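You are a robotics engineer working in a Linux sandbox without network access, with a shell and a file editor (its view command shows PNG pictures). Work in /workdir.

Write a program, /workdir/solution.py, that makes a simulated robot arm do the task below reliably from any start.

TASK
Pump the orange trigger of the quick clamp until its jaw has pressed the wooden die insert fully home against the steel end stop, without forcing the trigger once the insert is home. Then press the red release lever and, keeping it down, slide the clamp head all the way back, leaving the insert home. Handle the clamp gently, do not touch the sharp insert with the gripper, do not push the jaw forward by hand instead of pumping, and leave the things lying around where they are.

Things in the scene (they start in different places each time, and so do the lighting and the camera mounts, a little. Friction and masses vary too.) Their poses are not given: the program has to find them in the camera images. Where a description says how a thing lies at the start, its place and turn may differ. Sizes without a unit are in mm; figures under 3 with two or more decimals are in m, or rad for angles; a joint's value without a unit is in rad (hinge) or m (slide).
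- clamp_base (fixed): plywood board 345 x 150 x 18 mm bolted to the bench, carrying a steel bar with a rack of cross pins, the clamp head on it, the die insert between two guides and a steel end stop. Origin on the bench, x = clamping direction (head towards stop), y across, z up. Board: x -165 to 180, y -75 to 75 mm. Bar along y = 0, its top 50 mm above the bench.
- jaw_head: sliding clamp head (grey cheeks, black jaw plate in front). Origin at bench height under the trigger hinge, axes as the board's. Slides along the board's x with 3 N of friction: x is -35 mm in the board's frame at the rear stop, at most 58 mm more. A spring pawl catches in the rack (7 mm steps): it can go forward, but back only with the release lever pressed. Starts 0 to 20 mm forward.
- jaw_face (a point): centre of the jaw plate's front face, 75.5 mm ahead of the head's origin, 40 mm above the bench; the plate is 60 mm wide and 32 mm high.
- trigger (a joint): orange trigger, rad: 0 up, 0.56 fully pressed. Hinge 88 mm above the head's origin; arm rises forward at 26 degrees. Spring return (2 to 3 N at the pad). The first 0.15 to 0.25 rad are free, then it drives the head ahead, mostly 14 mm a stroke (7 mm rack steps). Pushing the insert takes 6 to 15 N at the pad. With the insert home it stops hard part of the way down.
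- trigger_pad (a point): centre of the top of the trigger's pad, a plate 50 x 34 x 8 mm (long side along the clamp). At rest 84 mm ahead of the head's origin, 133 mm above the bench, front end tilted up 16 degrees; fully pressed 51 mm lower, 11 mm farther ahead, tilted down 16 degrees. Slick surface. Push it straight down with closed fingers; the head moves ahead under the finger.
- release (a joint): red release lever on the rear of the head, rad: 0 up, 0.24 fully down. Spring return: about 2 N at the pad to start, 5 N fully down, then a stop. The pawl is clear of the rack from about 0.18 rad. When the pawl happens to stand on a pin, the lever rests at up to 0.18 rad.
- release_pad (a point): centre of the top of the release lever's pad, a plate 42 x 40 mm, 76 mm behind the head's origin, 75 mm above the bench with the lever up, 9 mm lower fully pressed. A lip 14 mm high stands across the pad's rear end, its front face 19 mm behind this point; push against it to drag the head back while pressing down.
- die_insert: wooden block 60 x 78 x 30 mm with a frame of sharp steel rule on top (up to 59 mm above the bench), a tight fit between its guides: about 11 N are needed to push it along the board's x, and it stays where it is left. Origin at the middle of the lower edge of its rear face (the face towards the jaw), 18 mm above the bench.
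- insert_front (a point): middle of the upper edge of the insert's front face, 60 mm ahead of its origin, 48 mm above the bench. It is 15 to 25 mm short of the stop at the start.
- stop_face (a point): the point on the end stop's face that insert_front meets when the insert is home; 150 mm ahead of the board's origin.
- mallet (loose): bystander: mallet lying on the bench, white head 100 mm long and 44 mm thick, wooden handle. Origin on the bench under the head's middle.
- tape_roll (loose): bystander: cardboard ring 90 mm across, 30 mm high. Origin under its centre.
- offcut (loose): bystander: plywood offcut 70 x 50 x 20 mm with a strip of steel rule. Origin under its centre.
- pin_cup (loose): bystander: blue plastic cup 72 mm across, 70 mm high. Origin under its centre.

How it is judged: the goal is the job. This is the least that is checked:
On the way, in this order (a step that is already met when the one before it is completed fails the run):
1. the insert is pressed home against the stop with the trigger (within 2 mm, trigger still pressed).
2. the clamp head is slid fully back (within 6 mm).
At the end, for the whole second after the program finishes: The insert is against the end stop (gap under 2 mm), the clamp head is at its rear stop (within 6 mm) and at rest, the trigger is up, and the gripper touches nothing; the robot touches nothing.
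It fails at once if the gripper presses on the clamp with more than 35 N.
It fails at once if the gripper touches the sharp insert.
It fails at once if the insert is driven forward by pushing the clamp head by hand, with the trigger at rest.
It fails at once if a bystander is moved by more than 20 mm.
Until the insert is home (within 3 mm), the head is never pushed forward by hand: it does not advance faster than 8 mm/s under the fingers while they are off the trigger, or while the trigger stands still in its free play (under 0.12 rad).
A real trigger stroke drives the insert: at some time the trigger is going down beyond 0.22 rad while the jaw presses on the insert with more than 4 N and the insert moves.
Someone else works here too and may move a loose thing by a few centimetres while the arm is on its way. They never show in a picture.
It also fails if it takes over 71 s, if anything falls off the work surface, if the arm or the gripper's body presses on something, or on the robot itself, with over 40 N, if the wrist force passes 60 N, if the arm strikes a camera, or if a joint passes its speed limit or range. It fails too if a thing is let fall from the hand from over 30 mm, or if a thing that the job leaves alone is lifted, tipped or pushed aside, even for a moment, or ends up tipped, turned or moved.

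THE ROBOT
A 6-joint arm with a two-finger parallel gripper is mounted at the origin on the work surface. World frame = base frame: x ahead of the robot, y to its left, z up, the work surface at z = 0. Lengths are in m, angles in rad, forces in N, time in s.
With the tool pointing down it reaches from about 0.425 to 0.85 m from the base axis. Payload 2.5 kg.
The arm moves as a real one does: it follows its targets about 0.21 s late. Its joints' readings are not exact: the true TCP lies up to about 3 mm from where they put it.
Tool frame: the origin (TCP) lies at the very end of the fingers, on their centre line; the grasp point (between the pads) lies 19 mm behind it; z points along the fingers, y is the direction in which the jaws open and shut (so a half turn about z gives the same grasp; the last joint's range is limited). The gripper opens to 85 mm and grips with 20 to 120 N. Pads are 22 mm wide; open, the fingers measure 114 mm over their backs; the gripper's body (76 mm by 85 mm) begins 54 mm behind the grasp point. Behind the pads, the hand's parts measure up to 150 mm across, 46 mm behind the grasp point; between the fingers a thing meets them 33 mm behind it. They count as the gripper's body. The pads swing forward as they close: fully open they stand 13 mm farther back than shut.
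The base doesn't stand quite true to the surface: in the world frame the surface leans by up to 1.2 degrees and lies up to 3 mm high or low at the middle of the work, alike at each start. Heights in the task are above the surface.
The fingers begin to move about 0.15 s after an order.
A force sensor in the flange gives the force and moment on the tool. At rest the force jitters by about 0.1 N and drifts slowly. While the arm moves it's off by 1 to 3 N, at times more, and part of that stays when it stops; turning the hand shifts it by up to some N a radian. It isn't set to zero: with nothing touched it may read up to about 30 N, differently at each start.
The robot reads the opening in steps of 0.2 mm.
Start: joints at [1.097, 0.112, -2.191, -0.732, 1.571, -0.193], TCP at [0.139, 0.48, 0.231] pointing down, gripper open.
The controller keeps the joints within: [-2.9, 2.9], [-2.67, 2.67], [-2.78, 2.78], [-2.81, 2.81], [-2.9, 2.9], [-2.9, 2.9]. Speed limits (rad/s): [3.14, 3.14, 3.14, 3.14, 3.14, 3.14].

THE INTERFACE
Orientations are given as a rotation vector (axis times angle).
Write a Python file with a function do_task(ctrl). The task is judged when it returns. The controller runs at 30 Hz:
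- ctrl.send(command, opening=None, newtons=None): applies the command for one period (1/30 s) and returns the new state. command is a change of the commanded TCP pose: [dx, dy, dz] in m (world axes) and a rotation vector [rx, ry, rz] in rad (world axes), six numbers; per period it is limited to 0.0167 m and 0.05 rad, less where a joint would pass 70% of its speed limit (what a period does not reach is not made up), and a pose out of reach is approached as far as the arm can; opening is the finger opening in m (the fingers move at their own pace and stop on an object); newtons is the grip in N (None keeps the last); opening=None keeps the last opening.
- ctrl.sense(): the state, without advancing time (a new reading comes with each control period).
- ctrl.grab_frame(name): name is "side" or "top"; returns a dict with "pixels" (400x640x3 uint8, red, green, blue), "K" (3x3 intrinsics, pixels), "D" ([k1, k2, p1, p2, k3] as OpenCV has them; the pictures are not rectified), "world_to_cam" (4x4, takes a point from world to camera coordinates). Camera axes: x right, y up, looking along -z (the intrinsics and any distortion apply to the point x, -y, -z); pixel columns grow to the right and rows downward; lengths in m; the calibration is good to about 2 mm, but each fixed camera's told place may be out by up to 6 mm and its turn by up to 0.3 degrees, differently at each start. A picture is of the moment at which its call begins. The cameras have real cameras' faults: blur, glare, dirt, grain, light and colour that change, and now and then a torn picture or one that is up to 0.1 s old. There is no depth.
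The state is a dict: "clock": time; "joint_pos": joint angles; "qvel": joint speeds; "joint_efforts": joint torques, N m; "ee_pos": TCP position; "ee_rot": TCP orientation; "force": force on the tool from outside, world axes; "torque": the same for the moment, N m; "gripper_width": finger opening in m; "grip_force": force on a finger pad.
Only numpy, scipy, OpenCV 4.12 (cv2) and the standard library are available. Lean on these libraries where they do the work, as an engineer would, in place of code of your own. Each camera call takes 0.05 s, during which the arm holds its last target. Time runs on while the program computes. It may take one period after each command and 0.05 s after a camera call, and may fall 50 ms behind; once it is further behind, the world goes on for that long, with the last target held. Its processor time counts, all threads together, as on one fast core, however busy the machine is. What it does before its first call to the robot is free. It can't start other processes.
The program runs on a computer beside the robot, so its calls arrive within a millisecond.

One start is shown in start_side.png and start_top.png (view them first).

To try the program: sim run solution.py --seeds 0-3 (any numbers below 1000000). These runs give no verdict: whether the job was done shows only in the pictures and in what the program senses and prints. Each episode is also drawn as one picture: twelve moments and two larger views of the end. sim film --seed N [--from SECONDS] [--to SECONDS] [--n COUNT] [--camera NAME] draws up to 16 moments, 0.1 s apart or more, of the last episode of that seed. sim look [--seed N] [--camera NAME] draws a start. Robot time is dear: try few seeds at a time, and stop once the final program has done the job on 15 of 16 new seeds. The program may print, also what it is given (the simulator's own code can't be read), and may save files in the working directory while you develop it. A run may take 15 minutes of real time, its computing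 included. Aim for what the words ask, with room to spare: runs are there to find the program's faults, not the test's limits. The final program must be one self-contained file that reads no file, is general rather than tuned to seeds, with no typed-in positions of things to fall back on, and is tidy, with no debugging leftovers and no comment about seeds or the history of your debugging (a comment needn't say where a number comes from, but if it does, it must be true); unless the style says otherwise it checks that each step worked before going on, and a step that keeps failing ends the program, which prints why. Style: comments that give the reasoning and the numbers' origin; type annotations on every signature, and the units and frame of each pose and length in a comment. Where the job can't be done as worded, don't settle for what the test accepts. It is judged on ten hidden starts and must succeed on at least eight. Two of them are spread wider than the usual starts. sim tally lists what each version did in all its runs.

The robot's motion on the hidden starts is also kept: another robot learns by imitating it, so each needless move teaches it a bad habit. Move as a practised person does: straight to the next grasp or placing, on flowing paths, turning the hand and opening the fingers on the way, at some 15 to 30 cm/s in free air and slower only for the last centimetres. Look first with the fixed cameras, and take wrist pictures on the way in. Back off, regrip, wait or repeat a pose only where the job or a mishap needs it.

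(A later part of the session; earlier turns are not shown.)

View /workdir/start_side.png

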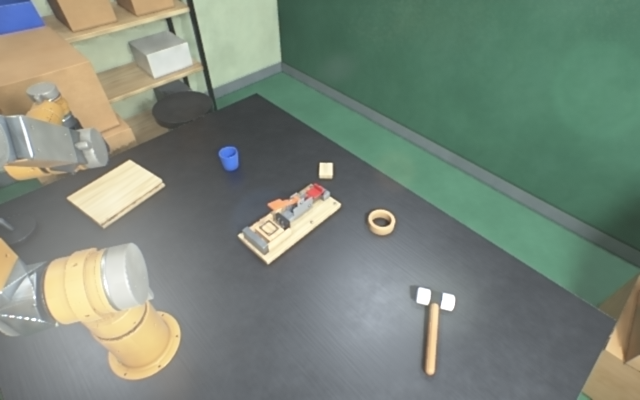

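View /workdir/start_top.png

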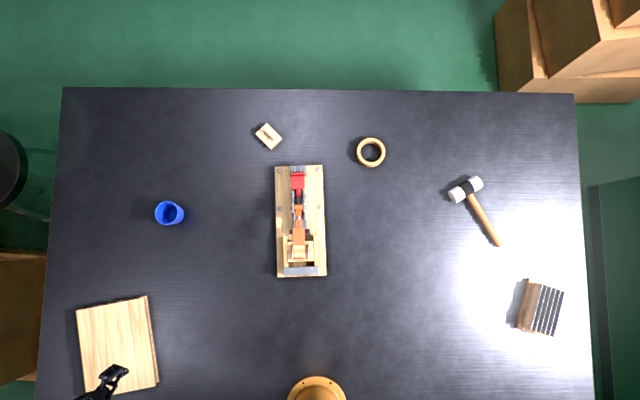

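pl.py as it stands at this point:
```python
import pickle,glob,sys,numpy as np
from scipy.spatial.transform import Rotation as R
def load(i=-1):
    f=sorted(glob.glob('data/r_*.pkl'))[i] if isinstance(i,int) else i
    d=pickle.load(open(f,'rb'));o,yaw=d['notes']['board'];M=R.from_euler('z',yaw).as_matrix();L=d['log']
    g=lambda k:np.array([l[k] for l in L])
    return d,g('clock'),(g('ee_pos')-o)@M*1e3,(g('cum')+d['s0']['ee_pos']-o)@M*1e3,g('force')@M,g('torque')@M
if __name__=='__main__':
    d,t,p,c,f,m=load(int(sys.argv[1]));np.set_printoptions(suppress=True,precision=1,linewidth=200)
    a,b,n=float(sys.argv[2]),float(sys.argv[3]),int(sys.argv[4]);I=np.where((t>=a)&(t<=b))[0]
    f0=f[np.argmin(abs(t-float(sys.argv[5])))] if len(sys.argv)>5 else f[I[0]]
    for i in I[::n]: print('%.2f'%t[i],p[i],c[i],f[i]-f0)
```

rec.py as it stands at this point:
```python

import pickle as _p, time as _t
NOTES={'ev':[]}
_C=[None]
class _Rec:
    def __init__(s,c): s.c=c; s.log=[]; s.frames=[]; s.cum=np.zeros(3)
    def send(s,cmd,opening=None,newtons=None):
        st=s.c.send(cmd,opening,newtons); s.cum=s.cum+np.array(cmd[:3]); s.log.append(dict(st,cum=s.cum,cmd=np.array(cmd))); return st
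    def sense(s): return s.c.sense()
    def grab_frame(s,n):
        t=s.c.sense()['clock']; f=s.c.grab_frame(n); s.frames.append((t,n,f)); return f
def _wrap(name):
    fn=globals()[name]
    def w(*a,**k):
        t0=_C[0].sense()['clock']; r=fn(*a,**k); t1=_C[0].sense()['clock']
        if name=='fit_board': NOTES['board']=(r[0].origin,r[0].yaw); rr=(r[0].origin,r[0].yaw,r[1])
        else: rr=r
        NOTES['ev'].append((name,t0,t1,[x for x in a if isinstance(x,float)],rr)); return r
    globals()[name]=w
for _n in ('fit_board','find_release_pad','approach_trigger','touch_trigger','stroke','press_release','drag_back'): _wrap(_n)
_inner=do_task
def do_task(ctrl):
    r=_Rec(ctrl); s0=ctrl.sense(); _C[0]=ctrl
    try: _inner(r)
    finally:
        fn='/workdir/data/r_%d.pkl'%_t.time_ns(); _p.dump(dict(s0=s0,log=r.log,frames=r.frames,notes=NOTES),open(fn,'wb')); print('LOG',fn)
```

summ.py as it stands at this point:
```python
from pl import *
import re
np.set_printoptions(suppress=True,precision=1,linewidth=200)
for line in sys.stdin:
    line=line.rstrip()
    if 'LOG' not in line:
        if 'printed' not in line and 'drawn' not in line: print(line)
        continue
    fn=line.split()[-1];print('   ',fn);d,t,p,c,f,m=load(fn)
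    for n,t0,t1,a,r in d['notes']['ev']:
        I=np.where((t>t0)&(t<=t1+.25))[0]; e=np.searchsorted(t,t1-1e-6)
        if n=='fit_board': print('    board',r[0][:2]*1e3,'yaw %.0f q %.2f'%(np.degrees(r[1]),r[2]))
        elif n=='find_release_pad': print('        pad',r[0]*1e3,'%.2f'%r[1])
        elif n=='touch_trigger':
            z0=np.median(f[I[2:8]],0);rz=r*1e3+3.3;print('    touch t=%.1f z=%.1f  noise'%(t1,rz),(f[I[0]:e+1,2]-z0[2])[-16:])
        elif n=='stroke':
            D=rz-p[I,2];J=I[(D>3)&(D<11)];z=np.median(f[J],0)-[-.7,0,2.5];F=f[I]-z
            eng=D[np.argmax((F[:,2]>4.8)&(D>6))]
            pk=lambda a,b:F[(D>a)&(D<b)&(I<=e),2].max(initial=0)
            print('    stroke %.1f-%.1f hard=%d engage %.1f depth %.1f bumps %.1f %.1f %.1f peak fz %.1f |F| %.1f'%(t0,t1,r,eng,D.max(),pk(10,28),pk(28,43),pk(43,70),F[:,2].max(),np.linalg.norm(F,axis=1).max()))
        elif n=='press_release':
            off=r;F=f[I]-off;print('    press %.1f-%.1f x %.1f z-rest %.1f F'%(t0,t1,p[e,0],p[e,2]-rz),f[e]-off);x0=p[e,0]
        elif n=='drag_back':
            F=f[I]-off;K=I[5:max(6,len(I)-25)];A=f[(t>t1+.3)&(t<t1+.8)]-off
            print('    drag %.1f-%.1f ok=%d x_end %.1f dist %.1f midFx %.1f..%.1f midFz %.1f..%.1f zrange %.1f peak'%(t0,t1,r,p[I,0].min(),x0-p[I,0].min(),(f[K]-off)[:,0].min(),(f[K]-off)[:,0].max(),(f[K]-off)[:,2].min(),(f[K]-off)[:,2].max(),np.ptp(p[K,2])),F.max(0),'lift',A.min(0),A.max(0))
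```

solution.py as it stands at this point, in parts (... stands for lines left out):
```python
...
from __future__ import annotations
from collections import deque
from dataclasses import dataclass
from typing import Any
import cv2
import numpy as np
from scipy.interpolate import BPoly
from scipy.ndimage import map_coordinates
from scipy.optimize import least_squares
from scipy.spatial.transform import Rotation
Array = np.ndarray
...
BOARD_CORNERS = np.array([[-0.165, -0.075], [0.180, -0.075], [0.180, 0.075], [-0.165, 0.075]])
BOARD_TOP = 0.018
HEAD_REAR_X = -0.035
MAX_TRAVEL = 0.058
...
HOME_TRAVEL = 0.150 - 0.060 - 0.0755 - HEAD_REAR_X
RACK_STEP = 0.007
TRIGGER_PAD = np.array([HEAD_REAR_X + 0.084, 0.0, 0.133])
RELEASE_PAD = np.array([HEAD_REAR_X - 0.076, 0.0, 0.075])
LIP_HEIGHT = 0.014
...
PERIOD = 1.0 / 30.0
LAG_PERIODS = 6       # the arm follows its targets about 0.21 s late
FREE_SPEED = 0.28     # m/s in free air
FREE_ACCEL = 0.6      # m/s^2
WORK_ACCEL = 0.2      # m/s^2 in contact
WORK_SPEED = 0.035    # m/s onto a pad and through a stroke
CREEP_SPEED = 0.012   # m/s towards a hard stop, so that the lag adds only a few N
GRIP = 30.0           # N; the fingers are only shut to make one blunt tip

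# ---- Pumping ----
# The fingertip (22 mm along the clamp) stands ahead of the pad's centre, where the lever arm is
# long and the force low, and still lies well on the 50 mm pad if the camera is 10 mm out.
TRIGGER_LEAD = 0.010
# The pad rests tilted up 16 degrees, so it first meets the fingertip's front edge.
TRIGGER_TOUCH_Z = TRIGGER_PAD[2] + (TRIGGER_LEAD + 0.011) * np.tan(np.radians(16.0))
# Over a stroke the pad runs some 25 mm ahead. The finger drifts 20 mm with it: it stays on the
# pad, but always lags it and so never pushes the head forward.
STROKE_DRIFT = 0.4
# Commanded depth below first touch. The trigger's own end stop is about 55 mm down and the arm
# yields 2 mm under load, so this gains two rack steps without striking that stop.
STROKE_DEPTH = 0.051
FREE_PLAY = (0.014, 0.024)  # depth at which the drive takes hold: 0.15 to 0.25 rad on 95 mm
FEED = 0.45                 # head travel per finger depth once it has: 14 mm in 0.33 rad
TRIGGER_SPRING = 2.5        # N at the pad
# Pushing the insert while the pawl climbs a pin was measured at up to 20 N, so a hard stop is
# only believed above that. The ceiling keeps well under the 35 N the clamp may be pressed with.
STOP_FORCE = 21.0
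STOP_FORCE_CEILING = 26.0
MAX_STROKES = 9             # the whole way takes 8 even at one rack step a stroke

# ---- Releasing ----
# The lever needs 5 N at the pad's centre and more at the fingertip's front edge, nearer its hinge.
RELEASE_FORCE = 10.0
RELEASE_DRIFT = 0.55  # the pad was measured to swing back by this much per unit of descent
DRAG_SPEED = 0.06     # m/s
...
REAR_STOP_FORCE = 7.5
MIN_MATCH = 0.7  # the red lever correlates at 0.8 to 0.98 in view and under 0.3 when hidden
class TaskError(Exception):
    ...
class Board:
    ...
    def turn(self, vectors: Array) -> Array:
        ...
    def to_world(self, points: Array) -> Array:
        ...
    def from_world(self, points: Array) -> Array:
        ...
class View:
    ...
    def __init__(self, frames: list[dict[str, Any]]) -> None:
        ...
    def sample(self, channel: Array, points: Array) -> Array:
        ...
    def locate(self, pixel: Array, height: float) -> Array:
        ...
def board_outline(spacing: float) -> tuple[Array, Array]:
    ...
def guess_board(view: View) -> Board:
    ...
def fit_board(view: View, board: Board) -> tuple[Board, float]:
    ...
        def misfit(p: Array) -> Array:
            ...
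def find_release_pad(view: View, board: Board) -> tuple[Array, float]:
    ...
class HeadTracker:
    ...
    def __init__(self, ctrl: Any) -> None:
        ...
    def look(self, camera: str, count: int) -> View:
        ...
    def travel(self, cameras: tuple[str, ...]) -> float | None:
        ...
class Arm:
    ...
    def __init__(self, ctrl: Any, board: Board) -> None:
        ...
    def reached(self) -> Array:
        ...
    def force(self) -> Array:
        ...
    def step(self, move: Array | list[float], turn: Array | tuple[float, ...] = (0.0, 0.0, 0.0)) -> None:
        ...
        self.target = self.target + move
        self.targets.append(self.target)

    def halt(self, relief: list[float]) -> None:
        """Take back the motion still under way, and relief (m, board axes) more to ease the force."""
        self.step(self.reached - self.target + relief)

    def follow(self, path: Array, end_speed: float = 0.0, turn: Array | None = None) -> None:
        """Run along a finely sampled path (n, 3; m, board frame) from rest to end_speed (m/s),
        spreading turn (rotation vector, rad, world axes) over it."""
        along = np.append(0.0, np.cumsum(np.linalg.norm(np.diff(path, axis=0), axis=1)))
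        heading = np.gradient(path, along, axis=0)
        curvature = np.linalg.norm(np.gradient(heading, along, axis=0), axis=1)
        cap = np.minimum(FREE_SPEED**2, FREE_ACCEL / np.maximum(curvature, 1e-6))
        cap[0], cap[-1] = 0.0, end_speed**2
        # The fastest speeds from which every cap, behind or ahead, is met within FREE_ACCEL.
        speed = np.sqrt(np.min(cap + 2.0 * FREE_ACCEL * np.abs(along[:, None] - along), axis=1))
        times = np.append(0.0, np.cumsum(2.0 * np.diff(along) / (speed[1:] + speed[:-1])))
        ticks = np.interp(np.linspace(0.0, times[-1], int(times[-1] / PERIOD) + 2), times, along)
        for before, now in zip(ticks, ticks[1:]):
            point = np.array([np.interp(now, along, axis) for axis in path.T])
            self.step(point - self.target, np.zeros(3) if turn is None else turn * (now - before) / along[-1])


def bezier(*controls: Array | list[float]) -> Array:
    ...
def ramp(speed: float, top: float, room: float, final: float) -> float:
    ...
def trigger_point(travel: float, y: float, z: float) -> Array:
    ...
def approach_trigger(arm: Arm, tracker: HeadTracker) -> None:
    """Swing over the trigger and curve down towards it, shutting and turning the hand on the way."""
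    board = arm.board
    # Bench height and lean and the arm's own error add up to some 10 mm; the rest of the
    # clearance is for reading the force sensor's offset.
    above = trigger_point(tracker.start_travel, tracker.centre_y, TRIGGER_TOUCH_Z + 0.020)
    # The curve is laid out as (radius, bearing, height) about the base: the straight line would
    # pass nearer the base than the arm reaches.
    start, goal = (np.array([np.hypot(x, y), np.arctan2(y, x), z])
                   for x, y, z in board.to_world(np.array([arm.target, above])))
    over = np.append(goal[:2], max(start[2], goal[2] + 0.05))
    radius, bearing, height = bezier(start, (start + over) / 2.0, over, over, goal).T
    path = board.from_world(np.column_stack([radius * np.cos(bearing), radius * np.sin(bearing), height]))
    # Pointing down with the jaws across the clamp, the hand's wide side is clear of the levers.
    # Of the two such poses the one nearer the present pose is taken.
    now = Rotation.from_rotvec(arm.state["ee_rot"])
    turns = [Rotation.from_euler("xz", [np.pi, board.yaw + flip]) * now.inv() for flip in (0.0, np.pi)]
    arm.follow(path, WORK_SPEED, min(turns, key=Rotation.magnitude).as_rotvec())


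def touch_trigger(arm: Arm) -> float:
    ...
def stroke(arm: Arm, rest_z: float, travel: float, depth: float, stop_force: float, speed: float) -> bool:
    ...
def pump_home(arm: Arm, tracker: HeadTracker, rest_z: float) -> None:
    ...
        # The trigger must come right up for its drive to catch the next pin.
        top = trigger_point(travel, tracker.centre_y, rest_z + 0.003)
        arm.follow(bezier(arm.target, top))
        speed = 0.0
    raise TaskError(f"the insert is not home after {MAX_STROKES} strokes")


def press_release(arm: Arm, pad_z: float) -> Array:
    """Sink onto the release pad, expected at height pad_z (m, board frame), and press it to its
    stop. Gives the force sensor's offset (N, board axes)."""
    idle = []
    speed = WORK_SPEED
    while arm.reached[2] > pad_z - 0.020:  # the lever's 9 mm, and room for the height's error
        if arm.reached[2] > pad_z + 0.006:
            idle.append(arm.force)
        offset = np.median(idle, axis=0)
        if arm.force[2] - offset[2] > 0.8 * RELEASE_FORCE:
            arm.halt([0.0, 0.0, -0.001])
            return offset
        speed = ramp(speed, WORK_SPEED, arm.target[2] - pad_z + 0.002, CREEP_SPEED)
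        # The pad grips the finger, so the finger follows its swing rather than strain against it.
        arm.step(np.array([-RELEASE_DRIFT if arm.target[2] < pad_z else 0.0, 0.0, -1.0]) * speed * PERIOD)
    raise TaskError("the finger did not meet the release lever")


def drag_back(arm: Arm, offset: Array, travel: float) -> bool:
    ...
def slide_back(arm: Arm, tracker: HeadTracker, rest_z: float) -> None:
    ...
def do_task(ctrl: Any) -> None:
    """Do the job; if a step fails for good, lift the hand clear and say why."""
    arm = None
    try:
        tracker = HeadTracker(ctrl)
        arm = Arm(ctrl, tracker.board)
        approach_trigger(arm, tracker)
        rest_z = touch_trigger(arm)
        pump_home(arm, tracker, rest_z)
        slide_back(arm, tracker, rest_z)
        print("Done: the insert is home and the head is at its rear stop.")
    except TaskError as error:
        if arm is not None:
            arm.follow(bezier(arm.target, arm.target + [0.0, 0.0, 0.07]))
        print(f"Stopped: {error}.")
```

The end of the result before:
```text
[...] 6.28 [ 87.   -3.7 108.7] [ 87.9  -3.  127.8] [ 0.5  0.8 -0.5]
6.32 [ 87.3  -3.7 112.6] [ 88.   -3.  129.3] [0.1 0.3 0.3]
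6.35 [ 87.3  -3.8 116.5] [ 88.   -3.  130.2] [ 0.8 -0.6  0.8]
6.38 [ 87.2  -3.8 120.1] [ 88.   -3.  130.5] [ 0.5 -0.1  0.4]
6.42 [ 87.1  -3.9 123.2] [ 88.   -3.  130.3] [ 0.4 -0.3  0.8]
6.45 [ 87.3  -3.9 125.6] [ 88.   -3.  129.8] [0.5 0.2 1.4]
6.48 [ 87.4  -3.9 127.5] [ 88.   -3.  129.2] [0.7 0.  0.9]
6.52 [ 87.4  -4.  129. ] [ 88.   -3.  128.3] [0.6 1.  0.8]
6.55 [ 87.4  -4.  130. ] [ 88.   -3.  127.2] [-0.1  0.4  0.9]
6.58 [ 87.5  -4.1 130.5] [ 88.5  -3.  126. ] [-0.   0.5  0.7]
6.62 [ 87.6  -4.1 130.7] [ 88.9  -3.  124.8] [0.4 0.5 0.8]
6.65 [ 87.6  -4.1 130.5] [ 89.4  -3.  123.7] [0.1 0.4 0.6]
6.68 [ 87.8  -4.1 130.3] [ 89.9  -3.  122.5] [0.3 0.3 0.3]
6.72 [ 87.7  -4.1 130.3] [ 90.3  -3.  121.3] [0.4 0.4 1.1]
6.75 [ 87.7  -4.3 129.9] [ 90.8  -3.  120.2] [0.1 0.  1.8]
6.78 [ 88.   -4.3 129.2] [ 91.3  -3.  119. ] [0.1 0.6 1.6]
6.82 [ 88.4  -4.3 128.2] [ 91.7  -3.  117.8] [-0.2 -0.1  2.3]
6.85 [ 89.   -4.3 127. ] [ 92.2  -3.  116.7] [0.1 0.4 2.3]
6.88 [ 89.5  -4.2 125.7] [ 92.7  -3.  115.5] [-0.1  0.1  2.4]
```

```bash
cd /workdir; cat > an2.py <<'E'
from pl import *
np.set_printoptions(suppress=True,precision=3,linewidth=220)
d,t,p,c,f,m=load(sys.argv[1]);L=d['log']
for i in list(range(0,125,3))+list(range(300,345,2)):
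    j=min(i+6,len(t)-1)
    print('%.2f'%t[i],L[i]['joint_pos'],L[i]['ee_rot'],(p[j]-c[i]).round(1),(L[i]['cmd']*1e3).round(1))
E
python3 an2.py data/r_1799213943179913661.pkl
```

```text
0.37 [ 1.098  0.116 -2.191 -0.727  1.571 -0.193] [ 2.507  1.886 -0.013] [-1.3 -0.4  0.6] [ 1.4 -0.3 -0.   0.   0.   3.2]
0.47 [ 1.097  0.116 -2.191 -0.727  1.571 -0.195] [ 2.506  1.889 -0.013] [-3.2 -1.1  1.8] [ 1.4 -0.3 -0.   0.   0.   3.2]
0.57 [ 1.092  0.116 -2.191 -0.728  1.571 -0.206] [ 2.5    1.897 -0.011] [-4.  -1.2  2.6] [ 4.2 -1.1 -0.   0.1  0.   9.8]
0.67 [ 1.08   0.115 -2.189 -0.73   1.571 -0.233] [ 2.487  1.916 -0.006] [-4.2 -1.3  3.5] [ 6.  -1.7 -0.   0.1  0.  14.1]
0.77 [ 1.058  0.115 -2.188 -0.73   1.571 -0.281] [ 2.463  1.949 -0.004] [-3.8 -1.2  3.6] [ 7.8 -2.6 -0.   0.1  0.  18.5]
0.87 [ 1.024  0.116 -2.184 -0.73   1.571 -0.353] [-2.426 -1.996  0.001] [-1.9 -1.2  3.7] [ 8.6 -3.4 -0.   0.1  0.  20.9]
0.97 [ 0.981  0.12  -2.18  -0.73   1.571 -0.446] [-2.376 -2.055 -0.   ] [-1.1 -1.4  3.8] [ 8.4 -3.9 -0.   0.1  0.  20.9]
1.07 [ 0.93   0.124 -2.176 -0.73   1.571 -0.552] [-2.317 -2.121 -0.001] [-0.8 -1.6  4. ] [ 8.2 -4.4 -0.   0.1  0.  20.9]
1.17 [ 0.878  0.128 -2.171 -0.73   1.571 -0.665] [-2.252 -2.189 -0.002] [-0.7 -1.7  4.1] [ 8.  -4.8 -0.   0.1  0.  20.9]
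1.27 [ 0.824  0.132 -2.166 -0.73   1.572 -0.78 ] [-2.184 -2.257 -0.003] [-0.7 -1.7  4. ] [ 7.7 -5.2 -0.   0.1  0.  20.9]
1.37 [ 0.77   0.137 -2.161 -0.729  1.572 -0.896] [-2.112 -2.324 -0.004] [-0.7 -1.7  4. ] [ 7.4 -5.6 -0.   0.1  0.  20.9]
1.47 [ 0.716  0.141 -2.156 -0.728  1.573 -1.012] [-2.039 -2.388 -0.004] [-0.7 -1.6  4. ] [ 7.1 -6.  -0.   0.1  0.  20.9]
1.57 [ 0.662  0.145 -2.151 -0.727  1.573 -1.129] [-1.963 -2.451 -0.004] [-0.7 -1.6  4. ] [ 6.7 -6.4 -0.   0.1  0.  20.9]
1.67 [ 0.608  0.149 -2.145 -0.726  1.574 -1.245] [-1.885 -2.511 -0.004] [-0.7 -1.6  3.9] [ 6.4 -6.8 -0.   0.1  0.  20.9]
1.77 [ 0.555  0.154 -2.14  -0.724  1.574 -1.362] [-1.805 -2.568 -0.004] [-0.7 -1.6  3.9] [ 6.  -7.1 -0.1  0.1  0.  20.9]
1.87 [ 0.501  0.158 -2.135 -0.723  1.574 -1.478] [-1.723 -2.623 -0.004] [-0.7 -1.5  3.9] [ 5.6 -7.4 -0.1  0.1  0.  20.9]
1.97 [ 0.448  0.162 -2.129 -0.722  1.575 -1.594] [-1.64  -2.676 -0.004] [-0.7 -1.5  3.9] [ 5.2 -7.7 -0.1  0.1  0.  20.9]
2.07 [ 0.395  0.167 -2.124 -0.72   1.575 -1.709] [-1.555 -2.726 -0.004] [-0.7 -1.5  3.8] [ 4.8 -8.  -0.1  0.1  0.  20.9]
2.17 [ 0.342  0.172 -2.119 -0.719  1.575 -1.825] [-1.469 -2.773 -0.004] [-0.7 -1.5  3.8] [ 4.3 -8.2 -0.2  0.1  0.  20.9]
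2.27 [ 0.29   0.176 -2.114 -0.718  1.575 -1.94 ] [-1.381 -2.817 -0.004] [-0.7 -1.4  3.7] [ 3.9 -8.4 -0.3  0.1  0.  20.9]
2.37 [ 0.237  0.182 -2.109 -0.718  1.575 -2.055] [-1.292 -2.859 -0.004] [-0.4 -1.3  3.3] [ 3.5 -8.6 -0.4  0.1  0.  20.9]
2.47 [ 0.185  0.187 -2.105 -0.718  1.575 -2.17 ] [-1.202 -2.897 -0.003] [-0.  -1.2  2.7] [ 3.  -8.8 -0.5  0.1  0.  20.9]
2.57 [ 0.133  0.193 -2.101 -0.718  1.575 -2.285] [-1.11  -2.932 -0.003] [-0.1 -1.3  2.7] [ 2.5 -8.9 -0.8  0.1  0.  20.9]
2.67 [ 0.081  0.201 -2.097 -0.72   1.575 -2.4  ] [-1.017 -2.964 -0.002] [ 0.3 -2.3  2.4] [ 2.  -9.  -1.3  0.1  0.  20.9]
2.77 [ 0.029  0.209 -2.095 -0.726  1.575 -2.514] [-0.923 -2.994 -0.003] [ 0.1 -4.5  3.2] [ 1.3 -7.5 -1.9  0.1  0.  17.6]
2.87 [-0.02   0.221 -2.095 -0.737  1.575 -2.623] [-0.834 -3.02  -0.004] [ 0.5 -5.5  3. ] [ 0.7 -5.2 -2.7  0.1  0.  13.2]
2.97 [-0.062  0.236 -2.096 -0.756  1.575 -2.717] [-0.756 -3.043 -0.005] [-0.1 -5.6  2.6] [ 0.3 -2.8 -3.4  0.1  0.   9.9]
3.07 [-0.094  0.255 -2.103 -0.781  1.575 -2.791] [-0.691 -3.058 -0.005] [ 0.5 -8.9  2.8] [ 0.1 -1.3 -5.   0.1  0.  11.6]
3.17 [-0.113  0.281 -2.113 -0.817  1.574 -2.845] [-0.638 -3.07  -0.005] [  1.2 -12.1   5.3] [ 0.  -0.1 -4.1  0.1  0.   9.3]
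3.27 [-0.115  0.315 -2.123 -0.86   1.572 -2.875] [-0.595 -3.077 -0.001] [  1.7 -14.7   6. ] [ 0.  -0.  -2.2  0.   0.   4.9]
3.37 [-0.11   0.346 -2.132 -0.898  1.569 -2.889] [-0.565 -3.081  0.004] [  2.  -16.3   4.9] [ 0.   0.  -1.2  0.   0.   0. ]
3.47 [-0.104  0.368 -2.137 -0.925  1.567 -2.893] [-0.55  -3.084  0.007] [  2.3 -17.    4.3] [ 0.   0.  -1.2  0.   0.   0. ]
3.57 [-0.101  0.382 -2.142 -0.945  1.566 -2.893] [-0.545 -3.086  0.009] [  2.5 -17.3   4. ] [ 0.   0.  -1.2  0.   0.   0. ]
3.67 [-0.099  0.394 -2.146 -0.961  1.565 -2.893] [-0.543 -3.087  0.01 ] [  2.7 -17.4   3.8] [ 0.   0.  -1.2  0.   0.   0. ]
3.77 [-0.098  0.404 -2.15  -0.976  1.565 -2.893] [-0.541 -3.087  0.01 ] [  2.8 -17.5   3.6] [ 0.   0.  -1.2  0.   0.   0. ]
3.87 [-0.098  0.415 -2.153 -0.989  1.565 -2.893] [-0.541 -3.087  0.01 ] [  2.8 -17.5   3.5] [ 0.   0.  -1.2  0.   0.   0. ]
3.97 [-0.098  0.425 -2.156 -1.002  1.565 -2.893] [-0.54  -3.087  0.01 ] [  2.9 -17.5   3.4] [ 0.   0.  -1.2  0.   0.   0. ]
4.07 [-0.098  0.435 -2.158 -1.015  1.565 -2.893] [-0.54  -3.087  0.01 ] [  2.9 -17.5   3.4] [ 0.   0.  -1.2  0.   0.   0. ]
4.17 [-0.098  0.446 -2.161 -1.027  1.565 -2.893] [-0.54  -3.087  0.011] [  2.7 -17.6   3.7] [ 0.   0.  -1.2  0.   0.   0. ]
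4.27 [-0.098  0.456 -2.163 -1.04   1.565 -2.893] [-0.54  -3.087  0.011] [  2.4 -17.7   4. ] [ 0.   0.  -1.2  0.   0.   0. ]
4.37 [-0.098  0.466 -2.165 -1.053  1.565 -2.893] [-0.54  -3.088  0.011] [  2.7 -17.6   3.7] [ 0.   0.  -1.2  0.   0.   0. ]
4.47 [-0.098  0.476 -2.167 -1.066  1.565 -2.893] [-0.54  -3.088  0.01 ] [  3.4 -17.6   3.5] [ 0.   0.  -1.2  0.   0.   0. ]
10.47 [-0.08   0.539 -2.314 -1.281  1.564 -2.887] [-0.522 -3.098  0.01 ] [ -0.1 -17.8   9.2] [-0.2  0.  -0.4  0.   0.   0. ]
10.53 [-0.079  0.541 -2.315 -1.286  1.564 -2.887] [ 0.522  3.097 -0.01 ] [  1.6 -17.7   4.6] [ 1.9 -0.6  6.4  0.   0.   0. ]
10.65 [-0.079  0.54  -2.315 -1.284  1.564 -2.887] [ 0.522  3.097 -0.01 ] [  3.  -17.5   4.7] [ 0.  -0.   0.7  0.   0.   0. ]
10.72 [-0.08   0.535 -2.314 -1.277  1.564 -2.887] [-0.522 -3.097  0.01 ] [  4.6 -17.1   3.9] [ 0.  -0.   2.3  0.   0.   0. ]
10.78 [-0.08   0.529 -2.312 -1.268  1.564 -2.887] [-0.522 -3.096  0.01 ] [  4.5 -17.2   3.9] [ 0.1 -0.   3.5  0.   0.   0. ]
10.85 [-0.08   0.52  -2.312 -1.253  1.565 -2.887] [-0.521 -3.091  0.011] [  3.1 -17.5   3.2] [ 0.4 -0.1  4.8  0.   0.   0. ]
10.92 [-0.08   0.503 -2.312 -1.231  1.565 -2.887] [-0.52  -3.085  0.012] [  2.  -17.8   0.9] [ 1.2 -0.4  5.   0.   0.   0. ]
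10.98 [-0.08   0.48  -2.308 -1.202  1.565 -2.887] [-0.519 -3.084  0.012] [  1.5 -18.   -0. ] [ 2.  -0.7  3.6  0.   0.   0. ]
11.05 [-0.08   0.454 -2.299 -1.169  1.564 -2.887] [-0.52  -3.086  0.012] [  0.9 -18.   -0.5] [ 3.  -1.   2.8  0.   0.   0. ]
11.12 [-0.081  0.431 -2.286 -1.135  1.565 -2.888] [-0.52  -3.087  0.011] [  0.4 -18.1  -0.8] [ 4.4 -1.4  2.2  0.   0.   0. ]
11.18 [-0.082  0.415 -2.269 -1.102  1.565 -2.89 ] [-0.52  -3.088  0.011] [ -0.1 -18.9   0.1] [ 5.9 -1.9  1.4  0.   0.   0. ]
11.25 [-0.085  0.407 -2.244 -1.069  1.565 -2.893] [-0.52  -3.087  0.011] [  0.3 -19.9   0.1] [ 7.3 -2.4  0.5  0.   0.   0. ]
11.32 [-0.089  0.408 -2.213 -1.038  1.565 -2.893] [-0.526 -3.086  0.011] [  2.  -21.3  -0. ] [ 8.5 -2.8 -0.4  0.   0.   0. ]
11.38 [-0.093  0.417 -2.172 -1.009  1.565 -2.893] [-0.532 -3.087  0.011] [  3.7 -22.8   0. ] [ 8.7 -2.8 -1.2  0.   0.   0. ]
11.45 [-0.096  0.438 -2.124 -0.982  1.564 -2.893] [-0.538 -3.087  0.012] [  5.  -24.3  -0.1] [ 8.5 -2.8 -2.   0.   0.   0. ]
11.52 [-0.1    0.466 -2.071 -0.957  1.563 -2.893] [-0.543 -3.085  0.013] [  6.3 -25.8  -0.2] [ 8.3 -2.7 -2.8  0.   0.   0. ]
11.58 [-0.103  0.501 -2.014 -0.935  1.562 -2.893] [-0.548 -3.084  0.015] [  8.5 -27.   -0.1] [ 7.9 -2.6 -3.6  0.   0.   0. ]
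11.65 [-0.106  0.54  -1.956 -0.916  1.561 -2.893] [-0.553 -3.083  0.016] [ 10.4 -28.   -0. ] [ 6.3 -2.1 -4.1  0.   0.   0. ]
11.72 [-0.109  0.582 -1.9   -0.901  1.56  -2.893] [-0.557 -3.082  0.018] [ 11.7 -28.6  -0.1] [ 4.6 -1.5 -4.4  0.   0.   0. ]
11.78 [-0.112  0.624 -1.848 -0.89   1.559 -2.893] [-0.561 -3.081  0.019] [ 12.8 -28.9  -0.6] [ 3.  -1.  -4.4  0.   0.   0. ]
11.85 [-0.114  0.664 -1.805 -0.886  1.559 -2.893] [-0.564 -3.079  0.02 ] [ 13.  -29.1   0.1] [ 1.6 -0.5 -4.4  0.   0.   0. ]
11.92 [-0.116  0.699 -1.77  -0.885  1.558 -2.893] [-0.567 -3.077  0.021] [ 12.1 -29.2   1. ] [ 0.5 -0.2 -3.4  0.   0.   0. ]
11.98 [-0.117  0.731 -1.747 -0.889  1.558 -2.893] [-0.568 -3.073  0.022] [ 10.4 -29.4   2. ] [ 0.  -0.  -2.1  0.   0.   0. ]
```

```bash
cd /workdir; python3 - <<'E'
s=open('body.py').read()
a=s.index("    # Pointing down with the jaws"); b=s.index("def press_release")
s=s[:a]+'''    # Pointing down with the jaws across the clamp, the hand's wide side is clear of the levers. Of
    # the two such poses, the one with the tool's x facing away from the base keeps the last joint
    # near the middle of its range.
    heading = board.yaw if np.cos(board.yaw - goal[1]) > 0.0 else board.yaw + np.pi
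    turn = Rotation.from_euler("xz", [np.pi, heading]) * Rotation.from_rotvec(arm.state["ee_rot"]).inv()
    arm.follow(path, WORK_SPEED, turn.as_rotvec())


def sink(arm: Arm, pressed: float, speed: float) -> None:
    """One period of a stroke at speed (m/s), pressed (m) below the trigger's rest height."""
    drift = np.interp(pressed, [-0.003, 0.0, FREE_PLAY[0], FREE_PLAY[1]], [0.0, IDLE_DRIFT, IDLE_DRIFT, DRIVE_DRIFT])
    arm.step(np.array([drift, 0.0, -1.0]) * speed * PERIOD)


def feel_trigger(arm: Arm) -> tuple[float, float]:
    """Begin the first stroke and go on until the drive takes hold.

    Gives the height of first touch (m, board frame) and the force sensor's vertical offset (N).
    The spring's 2 to 3 N are too near the sensor's wander for a threshold, so the touch is picked
    afterwards, as the clearest step in the force before the much larger load of the drive.
    """
    heights, forces = [], []
    while len(forces) < 12 or forces[-1] - np.median(forces[:12]) < DRIVE_FORCE:
        if arm.reached[2] < TRIGGER_TOUCH_Z - STROKE_DEPTH:
            raise TaskError("the finger did not meet the trigger")
        sink(arm, TRIGGER_TOUCH_Z - arm.target[2], WORK_SPEED)
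        heights.append(arm.reached[2])
        forces.append(arm.force[2])
    arm.check_on_course()
    # That load comes after the free play, and at the latest at the next pin, a rack step on.
    lead = np.array(heights) - heights[-1]
    candidates = [i for i in range(6, len(forces)) if FREE_PLAY[0] - 0.003 < lead[i] < FREE_PLAY[1] + RACK_STEP / FEED]
    if not candidates:
        raise TaskError("the finger met something firm where the trigger should give way")
    touch = max(candidates, key=lambda i: np.mean(forces[i:i + 6]) - np.mean(forces[i - 6:i]))
    return heights[touch - 1], float(np.median(forces[:touch]))


class Pump:
    """Works the trigger. Making one begins the first stroke, from just above the pad."""

    def __init__(self, arm: Arm, tracker: HeadTracker) -> None:
        self.arm = arm
        self.tracker = tracker
        self.travel = tracker.start_travel  # m
        self.depth = STROKE_DEPTH           # m
        self.stop_force = STOP_FORCE        # N
        self.rest_z, self.offset = feel_trigger(arm)  # m, board frame; N

    @property
    def pressed(self) -> float:
        """How far the finger's target is below the trigger's rest height (m)."""
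        return self.rest_z - self.arm.target[2]

    def stroke(self, speed: float) -> bool:
        """Press the trigger down, already sinking at speed (m/s). True if it stopped hard."""
        # The least depth at which the insert can be home, allowing the camera 2 mm of error.
        home_depth = FREE_PLAY[0] + (HOME_TRAVEL - self.travel - 0.002) / FEED
        idle = []
        while self.pressed < self.depth:
            speed = min(ramp(speed, WORK_SPEED, home_depth - self.pressed, CREEP_SPEED),
                        ramp(speed, WORK_SPEED, self.depth - self.pressed, 0.0))
            sink(self.arm, self.pressed, speed)
            # In the free play only the spring acts, which gives the sensor's offset afresh.
            if 0.002 < self.rest_z - self.arm.reached[2] < FREE_PLAY[0] - 0.003:
                idle.append(self.arm.force[2])
                self.offset = np.median(idle) - TRIGGER_SPRING
            if self.arm.force[2] - self.offset > self.stop_force:
                self.arm.halt([-0.001, 0.0, 0.003])
                return True
        return False

    def look(self) -> None:
        """Correct the head's travel by a picture; if the lever is hidden, the reckoning stands."""
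        seen = self.tracker.travel(("top", "side"))
        if seen is not None:
            self.travel = seen

    def drive_home(self) -> None:
        """Pump until the trigger stops hard with the head at the travel that puts the insert home."""
        for count in range(MAX_STROKES):
            stopped = self.stroke(WORK_SPEED if count == 0 else 0.0)
            self.travel += FEED * max(self.pressed - np.mean(FREE_PLAY), 0.0)
            if stopped:
                self.look()
                # A stiff pin or the trigger's own end stop would hold the head a rack step short.
                if self.travel > HOME_TRAVEL - RACK_STEP / 2.0:
                    return
                if self.pressed > self.depth - 0.012:
                    self.depth -= 0.002
                elif self.stop_force < STOP_FORCE_CEILING:
                    self.stop_force = min(self.stop_force + 3.0, STOP_FORCE_CEILING)
                else:
                    raise TaskError(f"the clamp jams {1000 * (HOME_TRAVEL - self.travel):.0f} mm short of home")
            # The trigger must come right up for its drive to catch the next pin. The picture is
            # taken at the turn, where the hand stands still anyway.
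            top = trigger_point(min(self.travel, HOME_TRAVEL), self.tracker.centre_y, self.rest_z + 0.002)
            self.arm.follow(bezier(self.arm.target, top))
            self.look()
        raise TaskError(f"the insert is not home after {MAX_STROKES} strokes")


'''+s[b:]
s=s.replace('''    def follow(self''','''    def check_on_course(self) -> None:
        """In slow motion the arm must be where it was sent; if not, a target was out of its reach."""
        miss = np.linalg.norm((self.board.from_world(np.asarray(self.state["ee_pos"])) - self.reached)[:2])
        if miss > 0.012:
            raise TaskError(f"the arm is {1000 * miss:.0f} mm off its course")

    def follow(self''')
s=s.replace('''        rest_z = touch_trigger(arm)
        pump_home(arm, tracker, rest_z)
        slide_back(arm, tracker, rest_z)
''','''        pump = Pump(arm, tracker)
        pump.drive_home()
        slide_back(arm, tracker, pump.rest_z)
''')
open('body.py','w').write(s)
s=open('head.py').read()
a=s.index("# Over a stroke the pad"); b=s.index("# Commanded depth")
s=s[:a]+'''# Per unit of descent the pad runs ahead by about 0.4 in the free play and by 0.75 falling to 0.4
# while it drives the head. The finger goes along a little less: it stays on the pad and hardly
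# rubs, and the trigger does the work.
IDLE_DRIFT = 0.3
DRIVE_DRIFT = 0.55
'''+s[b:]
s=s.replace("TRIGGER_SPRING = 2.5        # N at the pad\n","TRIGGER_SPRING = 2.5        # N at the pad\nDRIVE_FORCE = 6.0           # N; an empty head was measured to take 8 to 9 at each pin\n")
open('head.py','w').write(s)
s=open('rec.py').read()
s=s.replace("'touch_trigger','stroke',","'feel_trigger',")
s=s.replace("_inner=do_task","stroke=Pump.stroke;_wrap('stroke');Pump.stroke=stroke\n_inner=do_task")
s=s.replace("    try: _inner(r)\n",'''    try:
        _inner(r); print('T %.1f'%ctrl.sense()['clock'])
        for i in range(75): ctrl.send([0,.005*min(1,i/10,max(0,(62-i)/10)),.001*(i<50),0,0,0])
        fr=[ctrl.grab_frame('top') for _ in range(3)]; NOTES['final']=fr
        o,y=NOTES['board']; find_release_pad(View(fr),Board(o,y))
''')
open('rec.py','w').write(s)
s=open('summ.py').read()
s=s.replace("n=='touch_trigger'","n=='feel_trigger'").replace("rz=r*1e3+3.3;print('    touch t=%.1f z=%.1f  noise'%(t1,rz),(f[I[0]:e+1,2]-z0[2])[-16:])","rz=r[0]*1e3+3.3;k=I[np.argmin(abs(p[I,2]-rz))];print('    touch t=%.1f z=%.1f '%(t1,rz),(f[k-6:k+7,2]-r[1]));t00=t0")
s=s.replace("            D=rz-p[I,2]","            if t00: I=np.where((t>t00)&(t<=t1+.25))[0];t00=None\n            D=rz-p[I,2]")
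s=s.replace("peak fz %.1f |F| %.1f'%(","peak fz %.1f |F| %.1f fx %.1f..%.1f'%(").replace("np.linalg.norm(F,axis=1).max()))","np.linalg.norm(F,axis=1).max(),F[(D>3)&(I<=e),0].min(),F[:,0].max()))")
s=s.replace("print('        pad',r[0]*1e3,'%.2f'%r[1])","print('        pad',r[0]*1e3,'%.2f'%r[1],end='')")
open('summ.py','w').write(s)
E
cat head.py body.py > solution.py; cat solution.py rec.py > dev.py; sim run dev.py --seeds 0-3 | python3 summ.py
```

```text
seed 0: ran (20.18 s, 0.08 s of it while the program computed)
  peaks (forces smoothed over 0.04 s; joint_speed as a share of its limit): {'wrist_N': 22.87, 'joint_speed': 0.27}
    Done: the insert is home and the head is at its rear stop.
    T 16.2
    /workdir/data/r_1799214098446912886.pkl
    board [601.   -0.2] yaw 162 q 0.92
        pad [11. -3.] 0.95        pad [24.  9.] 0.90    touch t=4.9 z=133.2  [ 0.2  0.1  0.4  0.3  0.1 -0.3  1.3  1.2  1.9  2.   2.   2.4  2.3]
    stroke 4.9-5.6 hard=0 engage 17.0 depth 48.6 bumps 8.5 10.6 5.2 peak fz 10.6 |F| 11.2 fx -1.3..3.4
        pad [27. -3.] 0.96    stroke 6.3-8.0 hard=0 engage 16.4 depth 47.6 bumps 12.2 19.4 12.9 peak fz 19.4 |F| 20.4 fx -2.1..5.9
        pad [42. -3.] 0.97    stroke 8.6-10.9 hard=1 engage 16.3 depth 37.7 bumps 14.6 22.0 0.0 peak fz 22.0 |F| 22.9 fx -1.6..5.9
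        pad [49. -3.] 0.96    press 12.4-13.9 x -67.9 z-rest -72.1 F [ 3.8  1.2 11.9]
    drag 13.9-15.4 ok=1 x_end -117.0 dist 49.1 midFx 3.3..4.4 midFz 8.8..11.8 zrange 0.2 peak [ 8.5  2.4 13.6] lift [-3.8 -3.  -2. ] [0.8 1.8 3.3]
        pad [5. 7.] 0.90        pad [ 1. -3.] 0.96seed 1: ran (21.37 s, 0.06 s of it while the program computed)
  peaks (forces smoothed over 0.04 s; joint_speed as a share of its limit): {'wrist_N': 22.21, 'joint_speed': 0.29}
    Done: the insert is home and the head is at its rear stop.
    T 17.4
    /workdir/data/r_1799214101242316050.pkl
    board [563.3 180.4] yaw 196 q 0.96
        pad [5. 0.] 0.90        pad [10. 20.] 0.90    touch t=4.4 z=134.3  [-0.  -0.5 -0.7 -0.3 -0.7 -0.3  0.4  1.2  1.8  1.9  2.6  1.9  1.8]
    stroke 4.4-5.1 hard=0 engage 18.2 depth 49.6 bumps 8.4 9.7 8.2 peak fz 9.7 |F| 9.8 fx -2.3..1.5
        pad [20.  0.] 0.94    stroke 5.8-7.4 hard=0 engage 18.4 depth 48.2 bumps 8.8 10.2 6.9 peak fz 10.2 |F| 10.4 fx -1.8..2.6
        pad [30.  0.] 0.93    stroke 8.0-9.7 hard=0 engage 13.9 depth 48.1 bumps 14.9 15.6 16.0 peak fz 16.0 |F| 16.5 fx -1.5..4.1
        pad [44.  0.] 0.95    stroke 10.4-11.9 hard=1 engage 13.9 depth 25.5 bumps 21.8 0.0 0.0 peak fz 21.8 |F| 22.4 fx -1.0..4.9
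        pad [49. -1.] 0.96    press 13.4-15.1 x -70.5 z-rest -75.3 F [ 3.4 -0.  12. ]
    drag 15.1-16.6 ok=1 x_end -119.7 dist 49.3 midFx 3.4..4.6 midFz 8.2..10.7 zrange 0.5 peak [ 9.1  0.7 13.6] lift [-2.5 -1.  -0.9] [1.  1.6 2.4]
        pad [ 4. 20.] 0.90        pad [1. 0.] 0.88seed 2: ran (20.4 s, 0.07 s of it while the program computed)
  peaks (forces smoothed over 0.04 s; joint_speed as a share of its limit): {'wrist_N': 23.03, 'joint_speed': 0.29}
    Done: the insert is home and the head is at its rear stop.
    T 16.4
    /workdir/data/r_1799214100855876673.pkl
    board [620.1  11.3] yaw 165 q 0.98
        pad [10. -3.] 0.95        pad [15. -3.] 0.91    touch t=4.9 z=133.2  [-0.   0.5  0.1  0.   0.2  0.  -0.2  2.1  2.8  2.8  2.5  2.9  2.6]
    stroke 4.9-5.7 hard=0 engage 16.9 depth 47.6 bumps 7.7 11.1 5.1 peak fz 11.1 |F| 12.1 fx -2.4..4.8
        pad [29. -3.] 0.94    stroke 6.3-8.0 hard=0 engage 16.4 depth 47.5 bumps 16.7 20.3 14.1 peak fz 20.3 |F| 22.3 fx -1.4..9.0
        pad [43. -3.] 0.94    stroke 8.6-11.1 hard=1 engage 16.3 depth 38.2 bumps 15.3 22.5 0.0 peak fz 22.8 |F| 23.7 fx -1.8..6.6
        pad [51. -2.] 0.94    press 12.6-14.1 x -68.2 z-rest -73.0 F [ 3.4  1.1 12.2]
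    drag 14.1-15.6 ok=1 x_end -116.9 dist 48.7 midFx 2.7..4.6 midFz 9.3..10.9 zrange 0.2 peak [10.5  2.  14.5] lift [-3.1 -2.  -1.8] [0.9 1.4 2.8]
        pad [ 2. -3.] 0.89        pad [-1. -3.] 0.96seed 3: ran (22.4 s, 0.05 s of it while the program computed)
  peaks (forces smoothed over 0.04 s; joint_speed as a share of its limit): {'wrist_N': 22.5, 'joint_speed': 0.28}
    Done: the insert is home and the head is at its rear stop.
    T 18.4
    /workdir/data/r_1799214101861288373.pkl
    board [565.3   6.8] yaw 183 q 0.81
        pad [ 0. -3.] 0.93        pad [-3.  1.] 0.90    touch t=4.8 z=136.7  [ 0.1 -0.   0.2  0.8  0.1  0.1  0.2  1.9  2.1  2.5  1.6  2.5  2.5]
    stroke 4.8-5.5 hard=0 engage 20.2 depth 49.7 bumps 7.4 8.7 5.4 peak fz 8.7 |F| 8.8 fx -2.3..1.4
        pad [ 9. -3.] 0.92    stroke 6.2-7.8 hard=0 engage 18.5 depth 49.5 bumps 7.7 10.0 4.9 peak fz 10.0 |F| 10.4 fx -1.2..2.5
        pad [28. -3.] 0.93    stroke 8.5-10.1 hard=0 engage 18.5 depth 48.3 bumps 15.8 18.0 16.4 peak fz 18.0 |F| 19.0 fx -1.2..6.7
        pad [38. -3.] 0.94    stroke 10.8-12.9 hard=1 engage 15.3 depth 41.6 bumps 14.6 22.2 0.0 peak fz 22.2 |F| 22.6 fx -1.7..4.2
        pad [49. -3.] 0.94    press 14.5-16.1 x -70.1 z-rest -74.8 F [ 2.9 -0.3 12.5]
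    drag 16.1-17.6 ok=1 x_end -118.6 dist 48.6 midFx 2.7..4.0 midFz 8.5..11.8 zrange 0.4 peak [ 7.9 -0.2 13.8] lift [-3.6 -0.9 -1.1] [1.  1.2 2.8]
        pad [-2.  2.] 0.92        pad [ 0. -3.] 0.934 run
```

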